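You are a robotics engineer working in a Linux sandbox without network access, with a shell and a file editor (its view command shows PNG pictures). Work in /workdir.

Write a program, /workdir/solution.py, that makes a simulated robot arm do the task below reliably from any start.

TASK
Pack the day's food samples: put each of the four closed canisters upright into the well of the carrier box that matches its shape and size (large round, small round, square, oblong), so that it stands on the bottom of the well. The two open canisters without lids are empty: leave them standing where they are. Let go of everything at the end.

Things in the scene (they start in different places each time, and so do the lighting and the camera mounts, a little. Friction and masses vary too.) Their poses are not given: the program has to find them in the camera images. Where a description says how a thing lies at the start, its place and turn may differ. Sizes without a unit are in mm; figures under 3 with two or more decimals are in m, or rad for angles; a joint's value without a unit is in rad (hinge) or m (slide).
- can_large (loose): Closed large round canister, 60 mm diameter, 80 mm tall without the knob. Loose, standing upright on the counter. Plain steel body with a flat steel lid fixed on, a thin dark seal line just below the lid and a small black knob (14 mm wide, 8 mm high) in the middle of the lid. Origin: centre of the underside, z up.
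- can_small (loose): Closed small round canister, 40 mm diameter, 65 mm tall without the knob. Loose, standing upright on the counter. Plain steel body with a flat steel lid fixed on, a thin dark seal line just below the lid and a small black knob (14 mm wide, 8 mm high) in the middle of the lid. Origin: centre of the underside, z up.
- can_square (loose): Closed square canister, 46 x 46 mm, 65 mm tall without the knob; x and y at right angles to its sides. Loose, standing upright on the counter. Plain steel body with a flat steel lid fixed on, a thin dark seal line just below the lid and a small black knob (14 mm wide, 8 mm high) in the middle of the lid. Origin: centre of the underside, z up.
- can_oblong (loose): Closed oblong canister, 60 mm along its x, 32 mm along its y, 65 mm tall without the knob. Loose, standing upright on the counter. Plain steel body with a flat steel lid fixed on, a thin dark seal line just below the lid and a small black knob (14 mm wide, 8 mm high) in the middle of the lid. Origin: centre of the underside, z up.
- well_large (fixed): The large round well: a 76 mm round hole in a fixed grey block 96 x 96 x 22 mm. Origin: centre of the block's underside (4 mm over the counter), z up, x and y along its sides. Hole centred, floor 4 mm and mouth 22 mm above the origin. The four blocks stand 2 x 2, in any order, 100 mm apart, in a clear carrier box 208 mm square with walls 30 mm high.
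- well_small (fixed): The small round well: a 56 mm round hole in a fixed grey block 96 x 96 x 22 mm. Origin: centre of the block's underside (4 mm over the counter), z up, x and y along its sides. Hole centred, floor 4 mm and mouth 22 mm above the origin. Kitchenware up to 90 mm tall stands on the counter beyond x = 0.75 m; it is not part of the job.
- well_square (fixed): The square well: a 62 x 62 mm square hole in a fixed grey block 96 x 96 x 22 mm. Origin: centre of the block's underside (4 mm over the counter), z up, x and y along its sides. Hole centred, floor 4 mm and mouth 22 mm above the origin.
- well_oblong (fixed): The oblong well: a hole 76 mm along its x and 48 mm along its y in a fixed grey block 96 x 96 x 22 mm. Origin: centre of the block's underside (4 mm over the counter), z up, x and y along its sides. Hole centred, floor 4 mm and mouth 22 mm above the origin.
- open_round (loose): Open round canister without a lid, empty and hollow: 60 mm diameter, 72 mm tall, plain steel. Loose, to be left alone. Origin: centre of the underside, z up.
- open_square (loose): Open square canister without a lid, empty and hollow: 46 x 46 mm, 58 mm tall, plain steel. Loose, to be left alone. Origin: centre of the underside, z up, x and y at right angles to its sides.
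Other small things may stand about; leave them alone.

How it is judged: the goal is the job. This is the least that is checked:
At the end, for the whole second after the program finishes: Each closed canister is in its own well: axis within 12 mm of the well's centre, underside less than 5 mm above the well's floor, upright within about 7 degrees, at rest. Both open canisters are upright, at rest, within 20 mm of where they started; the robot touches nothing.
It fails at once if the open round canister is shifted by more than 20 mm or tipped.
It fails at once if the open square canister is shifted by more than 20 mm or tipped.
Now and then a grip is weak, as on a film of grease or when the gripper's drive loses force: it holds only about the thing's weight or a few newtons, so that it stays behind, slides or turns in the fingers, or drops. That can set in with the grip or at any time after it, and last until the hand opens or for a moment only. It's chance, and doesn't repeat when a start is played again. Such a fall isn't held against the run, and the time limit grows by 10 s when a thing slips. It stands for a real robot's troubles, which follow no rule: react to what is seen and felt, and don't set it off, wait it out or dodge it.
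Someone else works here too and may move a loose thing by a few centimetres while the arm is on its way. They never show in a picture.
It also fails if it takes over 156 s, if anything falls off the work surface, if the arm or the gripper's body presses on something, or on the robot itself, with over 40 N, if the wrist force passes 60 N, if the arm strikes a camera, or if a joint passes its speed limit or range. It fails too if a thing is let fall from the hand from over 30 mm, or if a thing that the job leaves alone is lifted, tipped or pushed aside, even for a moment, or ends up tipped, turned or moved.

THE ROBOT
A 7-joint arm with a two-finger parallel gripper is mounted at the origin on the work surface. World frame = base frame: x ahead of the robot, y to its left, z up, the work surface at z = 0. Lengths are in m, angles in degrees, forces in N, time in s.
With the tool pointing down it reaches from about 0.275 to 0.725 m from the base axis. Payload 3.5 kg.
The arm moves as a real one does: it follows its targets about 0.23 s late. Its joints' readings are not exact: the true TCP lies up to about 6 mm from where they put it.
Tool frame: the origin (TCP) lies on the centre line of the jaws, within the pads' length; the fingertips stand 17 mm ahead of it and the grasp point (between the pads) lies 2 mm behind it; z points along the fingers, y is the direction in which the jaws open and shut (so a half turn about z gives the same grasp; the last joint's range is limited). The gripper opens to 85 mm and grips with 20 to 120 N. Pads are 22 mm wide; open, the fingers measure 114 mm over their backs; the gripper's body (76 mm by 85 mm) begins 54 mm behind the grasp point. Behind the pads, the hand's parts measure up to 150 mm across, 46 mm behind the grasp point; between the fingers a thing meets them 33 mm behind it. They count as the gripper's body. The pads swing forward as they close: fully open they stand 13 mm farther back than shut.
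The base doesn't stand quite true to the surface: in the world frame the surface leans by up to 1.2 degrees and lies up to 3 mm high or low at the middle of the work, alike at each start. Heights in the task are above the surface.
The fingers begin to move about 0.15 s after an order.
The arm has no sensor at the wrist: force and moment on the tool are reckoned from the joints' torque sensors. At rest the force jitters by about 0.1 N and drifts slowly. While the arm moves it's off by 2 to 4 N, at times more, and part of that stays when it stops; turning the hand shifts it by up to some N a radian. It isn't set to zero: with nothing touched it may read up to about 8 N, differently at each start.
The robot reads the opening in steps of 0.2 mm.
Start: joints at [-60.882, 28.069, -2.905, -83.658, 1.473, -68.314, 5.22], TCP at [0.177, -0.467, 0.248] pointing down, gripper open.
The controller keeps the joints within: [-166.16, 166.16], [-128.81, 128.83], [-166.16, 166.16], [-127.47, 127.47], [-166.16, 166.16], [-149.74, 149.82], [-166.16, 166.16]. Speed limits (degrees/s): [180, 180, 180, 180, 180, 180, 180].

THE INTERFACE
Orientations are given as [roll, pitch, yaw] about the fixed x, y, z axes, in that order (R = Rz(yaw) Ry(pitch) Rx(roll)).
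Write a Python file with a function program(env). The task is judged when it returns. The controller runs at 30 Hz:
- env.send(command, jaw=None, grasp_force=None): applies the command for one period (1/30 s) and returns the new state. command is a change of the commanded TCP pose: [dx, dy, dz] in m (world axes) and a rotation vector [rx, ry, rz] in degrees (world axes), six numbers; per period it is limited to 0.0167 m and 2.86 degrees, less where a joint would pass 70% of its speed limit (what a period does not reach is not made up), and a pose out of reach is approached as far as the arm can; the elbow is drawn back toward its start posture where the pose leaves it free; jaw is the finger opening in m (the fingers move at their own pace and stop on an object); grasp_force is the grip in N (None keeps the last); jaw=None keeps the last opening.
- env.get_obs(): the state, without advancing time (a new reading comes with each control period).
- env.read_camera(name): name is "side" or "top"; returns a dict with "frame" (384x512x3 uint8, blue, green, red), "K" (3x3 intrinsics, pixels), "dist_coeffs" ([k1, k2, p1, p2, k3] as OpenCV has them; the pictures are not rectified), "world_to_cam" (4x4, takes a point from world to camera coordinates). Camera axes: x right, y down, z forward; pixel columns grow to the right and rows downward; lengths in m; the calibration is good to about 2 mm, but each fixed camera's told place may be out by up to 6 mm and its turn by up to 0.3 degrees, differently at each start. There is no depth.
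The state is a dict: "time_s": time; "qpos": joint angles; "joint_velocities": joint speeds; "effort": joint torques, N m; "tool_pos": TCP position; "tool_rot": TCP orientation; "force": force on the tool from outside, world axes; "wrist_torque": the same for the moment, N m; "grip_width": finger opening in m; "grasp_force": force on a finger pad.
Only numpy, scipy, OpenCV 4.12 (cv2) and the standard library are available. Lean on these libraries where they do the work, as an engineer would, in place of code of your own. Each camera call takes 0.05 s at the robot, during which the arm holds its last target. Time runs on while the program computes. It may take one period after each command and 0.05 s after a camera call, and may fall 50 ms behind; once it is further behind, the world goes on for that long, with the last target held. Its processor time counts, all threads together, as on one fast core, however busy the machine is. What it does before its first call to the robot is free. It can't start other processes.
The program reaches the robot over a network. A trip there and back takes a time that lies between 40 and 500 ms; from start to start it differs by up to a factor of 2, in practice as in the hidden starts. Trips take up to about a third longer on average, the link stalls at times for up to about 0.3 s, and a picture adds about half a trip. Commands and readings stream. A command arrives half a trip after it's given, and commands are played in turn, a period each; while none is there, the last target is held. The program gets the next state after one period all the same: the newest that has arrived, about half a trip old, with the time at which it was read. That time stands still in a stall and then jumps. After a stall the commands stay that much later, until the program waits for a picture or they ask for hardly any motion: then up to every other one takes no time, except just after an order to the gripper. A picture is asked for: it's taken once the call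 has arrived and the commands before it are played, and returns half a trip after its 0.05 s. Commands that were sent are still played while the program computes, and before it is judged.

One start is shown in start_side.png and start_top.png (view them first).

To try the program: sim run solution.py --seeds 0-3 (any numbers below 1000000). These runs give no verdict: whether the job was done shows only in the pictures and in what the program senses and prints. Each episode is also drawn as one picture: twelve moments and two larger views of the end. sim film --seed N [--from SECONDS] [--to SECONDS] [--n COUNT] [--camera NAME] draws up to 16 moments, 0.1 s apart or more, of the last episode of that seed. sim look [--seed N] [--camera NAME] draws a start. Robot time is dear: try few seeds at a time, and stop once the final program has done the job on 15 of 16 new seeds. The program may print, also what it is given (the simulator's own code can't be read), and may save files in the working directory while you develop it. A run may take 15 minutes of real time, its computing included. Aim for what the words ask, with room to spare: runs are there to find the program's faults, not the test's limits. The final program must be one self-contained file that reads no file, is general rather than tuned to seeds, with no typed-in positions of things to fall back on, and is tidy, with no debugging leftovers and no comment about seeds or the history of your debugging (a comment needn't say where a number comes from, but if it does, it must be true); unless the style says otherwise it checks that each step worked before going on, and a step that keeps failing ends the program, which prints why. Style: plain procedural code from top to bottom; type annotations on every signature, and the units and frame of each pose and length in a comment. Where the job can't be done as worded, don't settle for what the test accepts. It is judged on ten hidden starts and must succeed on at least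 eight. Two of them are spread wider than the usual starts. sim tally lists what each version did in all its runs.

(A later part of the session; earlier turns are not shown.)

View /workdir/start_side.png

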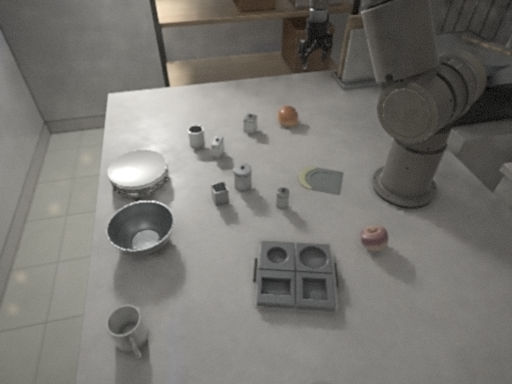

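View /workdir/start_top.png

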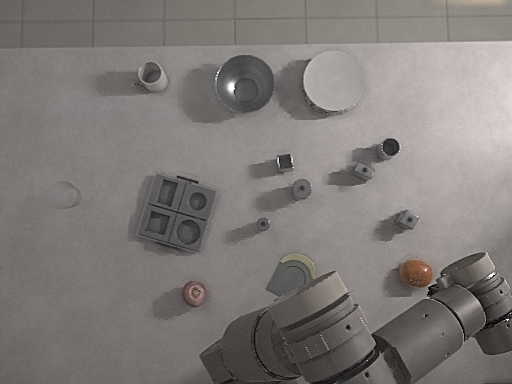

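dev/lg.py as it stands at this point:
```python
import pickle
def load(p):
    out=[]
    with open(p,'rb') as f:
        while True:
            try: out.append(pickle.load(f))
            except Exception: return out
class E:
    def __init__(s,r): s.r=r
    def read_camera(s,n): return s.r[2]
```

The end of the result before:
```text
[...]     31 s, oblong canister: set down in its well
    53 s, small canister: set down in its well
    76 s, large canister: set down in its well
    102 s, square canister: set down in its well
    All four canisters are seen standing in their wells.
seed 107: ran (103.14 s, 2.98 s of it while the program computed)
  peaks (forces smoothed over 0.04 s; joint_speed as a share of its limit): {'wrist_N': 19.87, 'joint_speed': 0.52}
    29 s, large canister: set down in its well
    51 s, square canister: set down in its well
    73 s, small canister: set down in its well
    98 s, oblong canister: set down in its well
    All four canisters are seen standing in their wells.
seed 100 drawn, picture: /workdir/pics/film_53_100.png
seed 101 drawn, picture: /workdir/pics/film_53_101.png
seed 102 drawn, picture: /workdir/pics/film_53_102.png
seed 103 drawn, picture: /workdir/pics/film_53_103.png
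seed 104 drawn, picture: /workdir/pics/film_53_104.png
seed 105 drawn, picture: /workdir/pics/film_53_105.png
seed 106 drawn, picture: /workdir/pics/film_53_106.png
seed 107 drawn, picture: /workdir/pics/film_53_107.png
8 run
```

```bash
cd /workdir; cat > dev/t14.py <<'E'
import sys,glob;sys.path.insert(0,'dev')
from lg import *
import numpy as np
for f in sorted(glob.glob('data/r_*')+glob.glob('data/old/r_*')):
    L=[r for r in load(f) if r[0]=='s'];g=[];t=[]
    for i,r in enumerate(L):
        if r[2] is None or r[3]['tool_pos'][2]>.1 or i<60: continue
        F=lambda a,b:np.array([x[3]['force'] for x in L[a:b]])
        if r[2]==0: g.append(round(np.linalg.norm(F(i,i+35)-F(i-1,i),axis=1).max()))
        else: t.append(round(np.linalg.norm(F(i-5,i+20)-F(i-25,i-15).mean(0),axis=1).max()))
    print(f[-14:-9],'close',g,'touch',t)
E
python3 dev/t14.py; cat > dev/ends.py <<'E'
import cv2,sys,numpy as np
I=[]
for f in sys.argv[1:]:
    im=cv2.imread(f)[675:];a=np.hstack([im[130:350,110:480],im[150:370,730:1100]]);a=cv2.convertScaleAbs(cv2.resize(a,None,fx=1.3,fy=1.3,interpolation=cv2.INTER_CUBIC),alpha=1.35);cv2.putText(a,f.split('_')[-1][:-4],(5,20),0,.7,(0,0,255),2);I.append(a)
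cv2.imwrite('pics/ends.png',np.vstack([np.hstack(I[i:i+2]) for i in range(0,len(I),2)]))
E
python3 dev/ends.py pics/film_53_10*.png; sim tally | tail -2
```

View /workdir/pics/ends.png

```text
05473 close [14, 8, 9, 8] touch [12, 23, 19, 21]
16416 close [15, 18, 7, 16] touch [13, 18, 14, 15]
27501 close [9, 5, 41, 4] touch [18, 13, 25, 17]
27998 close [27, 18, 29] touch [19, 21]
33919 close [5, 5, 31, 6, 19] touch [15, 16, 13, 12]
36215 close [11, 9, 4, 4] touch [13, 24, 14, 17]
41562 close [4, 9, 6, 17] touch [28, 33, 22, 19]
50763 close [31, 9, 6, 22] touch [18, 20, 19, 8]
76383 close [20, 8, 20, 3, 17, 6] touch [15, 14, 14, 20, 12, 17]
76399 close [11, 8, 44, 12] touch [15, 27, 18, 25]
86892 close [37, 16, 3, 2, 9, 12] touch [13, 20, 14, 13, 14, 15]
91924 close [9, 41, 14, 39, 5] touch [15, 25, 19, 25, 21]
11645 close [39, 6, 9, 19] touch [22, 20, 30, 20]
16184 close [5, 27, 27, 7] touch [13, 25, 20, 30]
32677 close [26, 6, 10, 14] touch [16, 17, 23, 21]
71179 close [34] touch [22]
version 11, dev/logged.py: 4 runs, on seeds 17-20; peak wrist force 30 N, highest fall 0 mm, largest shift of a thing to be left alone 0 mm
version 12, solution.py as it stands: 8 runs, on seeds 100-107; peak wrist force 41 N, highest fall 0 mm, largest shift of a thing to be left alone 0 mm
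```

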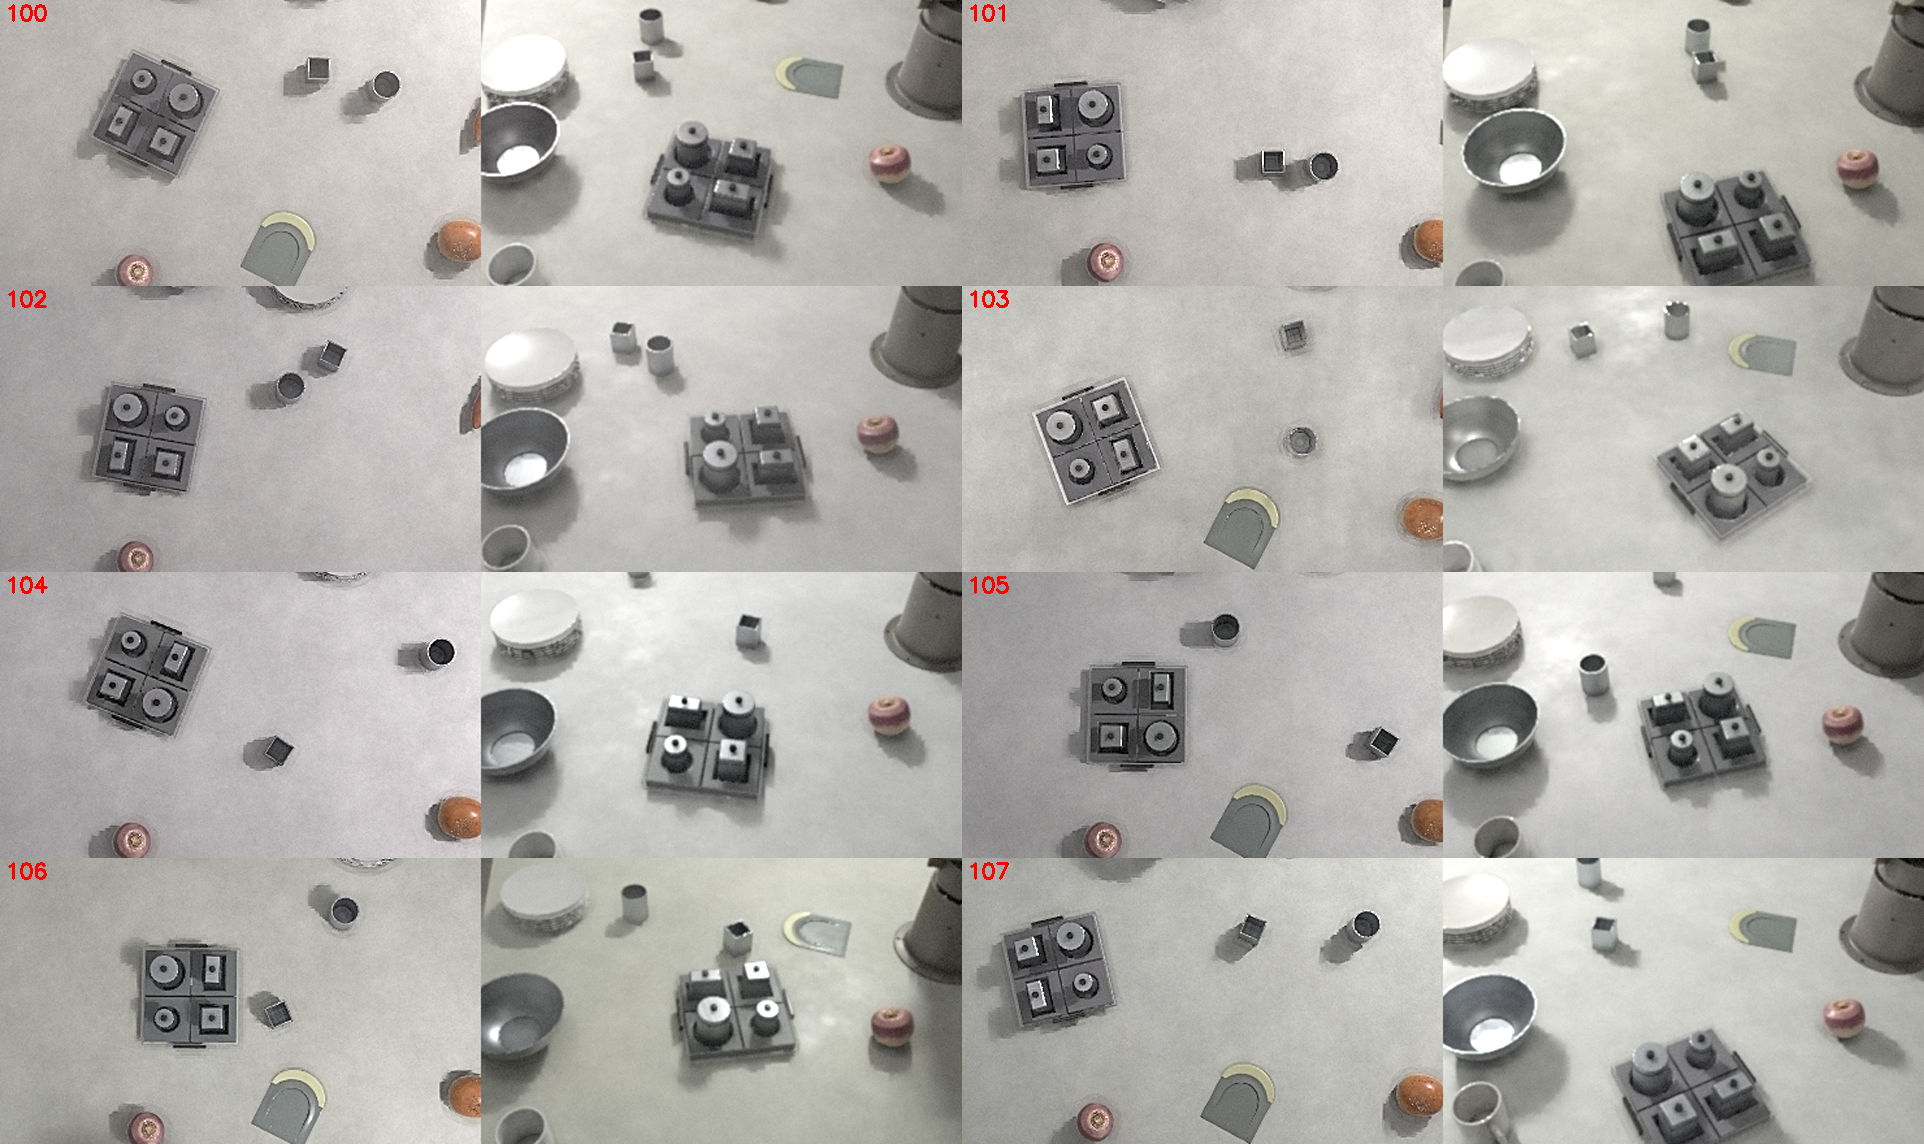

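```bash
cd /workdir; sim run solution.py --seeds 108-115 > /tmp/out2.txt; grep -v 'printed\|drawn' /tmp/out2.txt; python3 dev/ends.py $(grep -o '/workdir/pics/film[^ ]*png' /tmp/out2.txt); sim tally | tail -1
```

View /workdir/pics/ends.png

```text
seed 108: ran (103.96 s, 3.71 s of it while the program computed)
  peaks (forces smoothed over 0.04 s; joint_speed as a share of its limit): {'wrist_N': 13.99, 'joint_speed': 0.51}; upsets: ['can_large was moved 27 mm at 36.1 s']
    29 s, square canister: set down in its well
    50 s, small canister: set down in its well
    74 s, large canister: set down in its well
    98 s, oblong canister: set down in its well
    All four canisters are seen standing in their wells.
seed 109: ran (106.76 s, 3.21 s of it while the program computed)
  peaks (forces smoothed over 0.04 s; joint_speed as a share of its limit): {'wrist_N': 18.62, 'joint_speed': 0.37}
    30 s, small canister: set down in its well
    52 s, large canister: set down in its well
    76 s, oblong canister: set down in its well
    101 s, square canister: set down in its well
    All four canisters are seen standing in their wells.
seed 110: ran (121.64 s, 5.24 s of it while the program computed)
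  peaks (forces smoothed over 0.04 s; joint_speed as a share of its limit): {'wrist_N': 24.53, 'joint_speed': 0.36}
    32 s, oblong canister: set down in its well
    53 s, square canister: set down in its well
    76 s, small canister: set down in its well
    91 s, large canister: it slipped in the fingers
    115 s, large canister: set down in its well
    All four canisters are seen standing in their wells.
seed 111: ran (101.32 s, 3.83 s of it while the program computed)
  peaks (forces smoothed over 0.04 s; joint_speed as a share of its limit): {'wrist_N': 22.42, 'joint_speed': 0.53}
    28 s, large canister: set down in its well
    48 s, small canister: set down in its well
    70 s, oblong canister: set down in its well
    95 s, square canister: set down in its well
    All four canisters are seen standing in their wells.
seed 112: ran (121.35 s, 5.92 s of it while the program computed)
  peaks (forces smoothed over 0.04 s; joint_speed as a share of its limit): {'wrist_N': 21.18, 'joint_speed': 0.41}
    30 s, small canister: set down in its well
    45 s, oblong canister: it slipped in the fingers
    69 s, oblong canister: set down in its well
    91 s, large canister: set down in its well
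    115 s, square canister: set down in its well
    All four canisters are seen standing in their wells.
seed 113: ran (115.86 s, 5.62 s of it while the program computed)
  peaks (forces smoothed over 0.04 s; joint_speed as a share of its limit): {'wrist_N': 18.62, 'joint_speed': 0.57}
    21 s, square canister: it slipped in the fingers
    40 s, square canister: set down in its well
    61 s, oblong canister: set down in its well
    86 s, large canister: set down in its well
    110 s, small canister: set down in its well
    All four canisters are seen standing in their wells.
seed 114: ran (154.08 s, 7.09 s of it while the program computed)
  peaks (forces smoothed over 0.04 s; joint_speed as a share of its limit): {'wrist_N': 32.22, 'joint_speed': 0.35}
    17 s, small canister: the open round canister seems to have been moved
    31 s, small canister: the fingers closed to 46 mm with 44 N
    44 s, small canister: the fingers closed to 46 mm with 44 N
    54 s, small canister: the open round canister seems to have been moved
    75 s, square canister: set down in its well
    98 s, small canister: set down in its well
    123 s, oblong canister: set down in its well
    148 s, large canister: set down in its well
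    All four canisters are seen standing in their wells.
seed 115: ran (121.07 s, 4.58 s of it while the program computed)
  peaks (forces smoothed over 0.04 s; joint_speed as a share of its limit): {'wrist_N': 23.41, 'joint_speed': 0.51}
    29 s, small canister: set down in its well
    53 s, oblong canister: set down in its well
    66 s, large canister: it slipped in the fingers
    92 s, large canister: set down in its well
    115 s, square canister: set down in its well
    All four canisters are seen standing in their wells.
8 run
version 12, solution.py as it stands: 16 runs, on seeds 100-115; peak wrist force 41 N, highest fall 14 mm, largest shift of a thing to be left alone 0 mm
```

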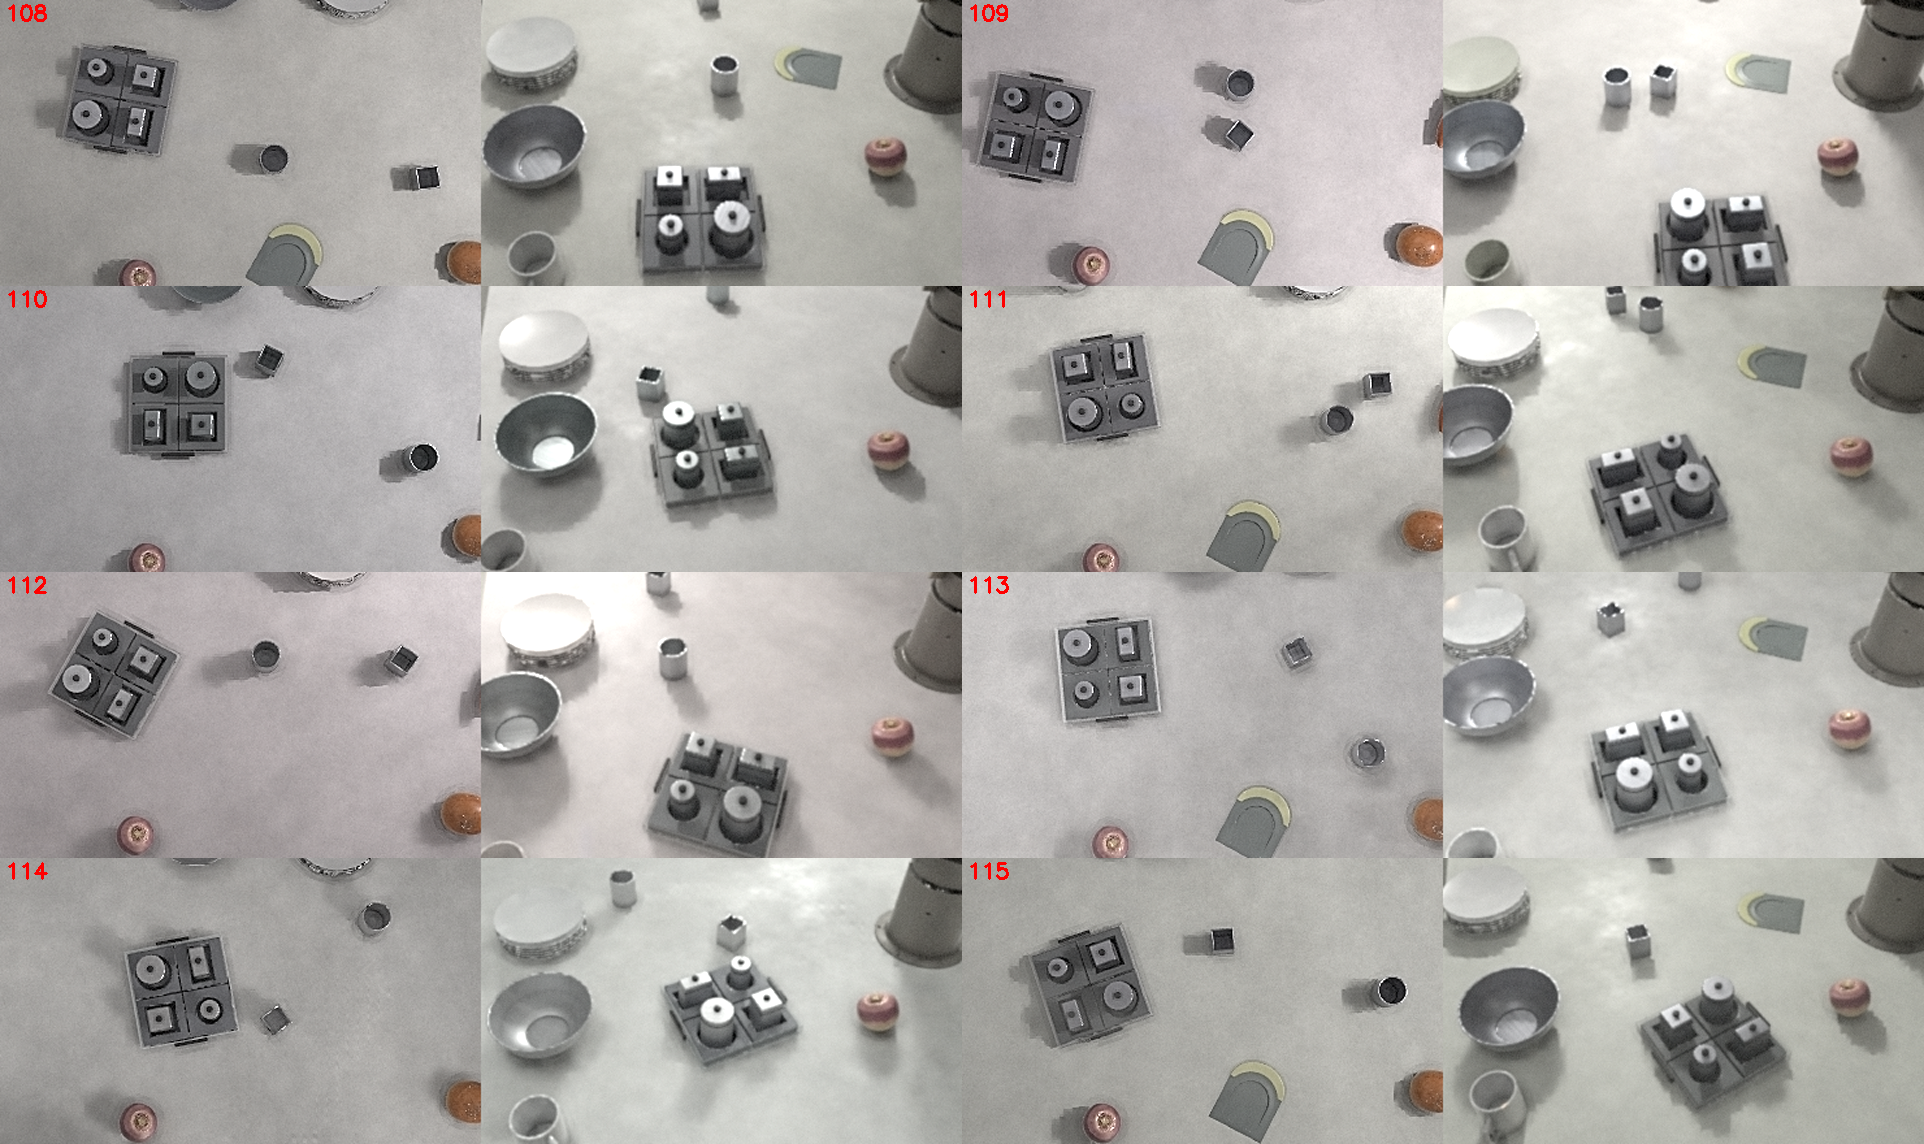

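```bash
cd /workdir; sim film --seed 114 --from 14 --to 66 --n 16 --camera side; sim look --seed 114 --camera top; grep -n 'DEV\|seed' solution.py; ls pics | grep 'look\|114'
```

```text
picture: /workdir/pics/part_3_114.png
picture: /workdir/pics/look_2.png
film_61_114.png
look_1.png
look_2.png
part_3_114.png
```

```bash
cd /workdir; python3 -c "
import cv2
im=cv2.imread('pics/look_2.png');cv2.imwrite('pics/h.png',cv2.convertScaleAbs(cv2.resize(im[110:300,150:450],None,fx=4.5,fy=4.5,interpolation=cv2.INTER_CUBIC),alpha=1.4))"
```

View /workdir/pics/part_3_114.png

View /workdir/pics/h.png

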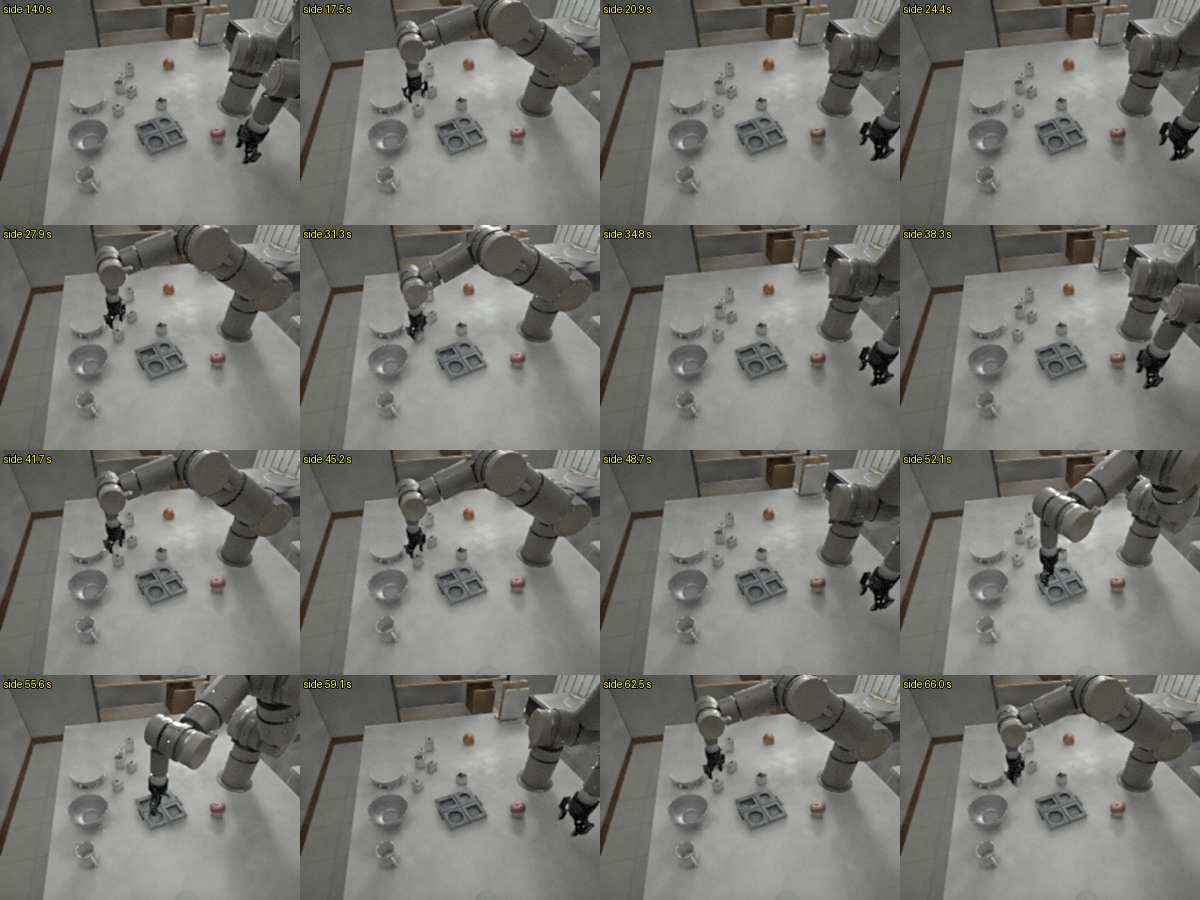

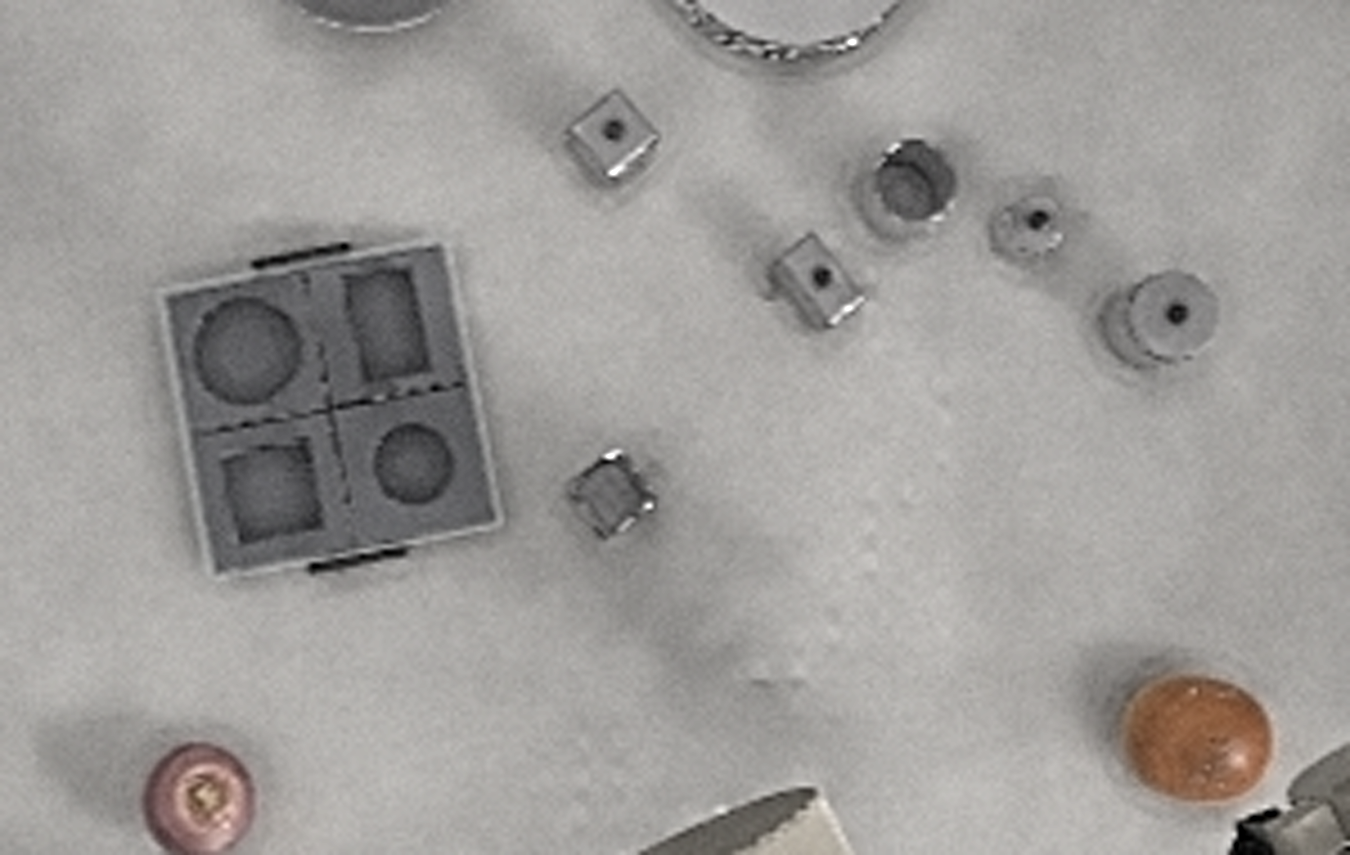

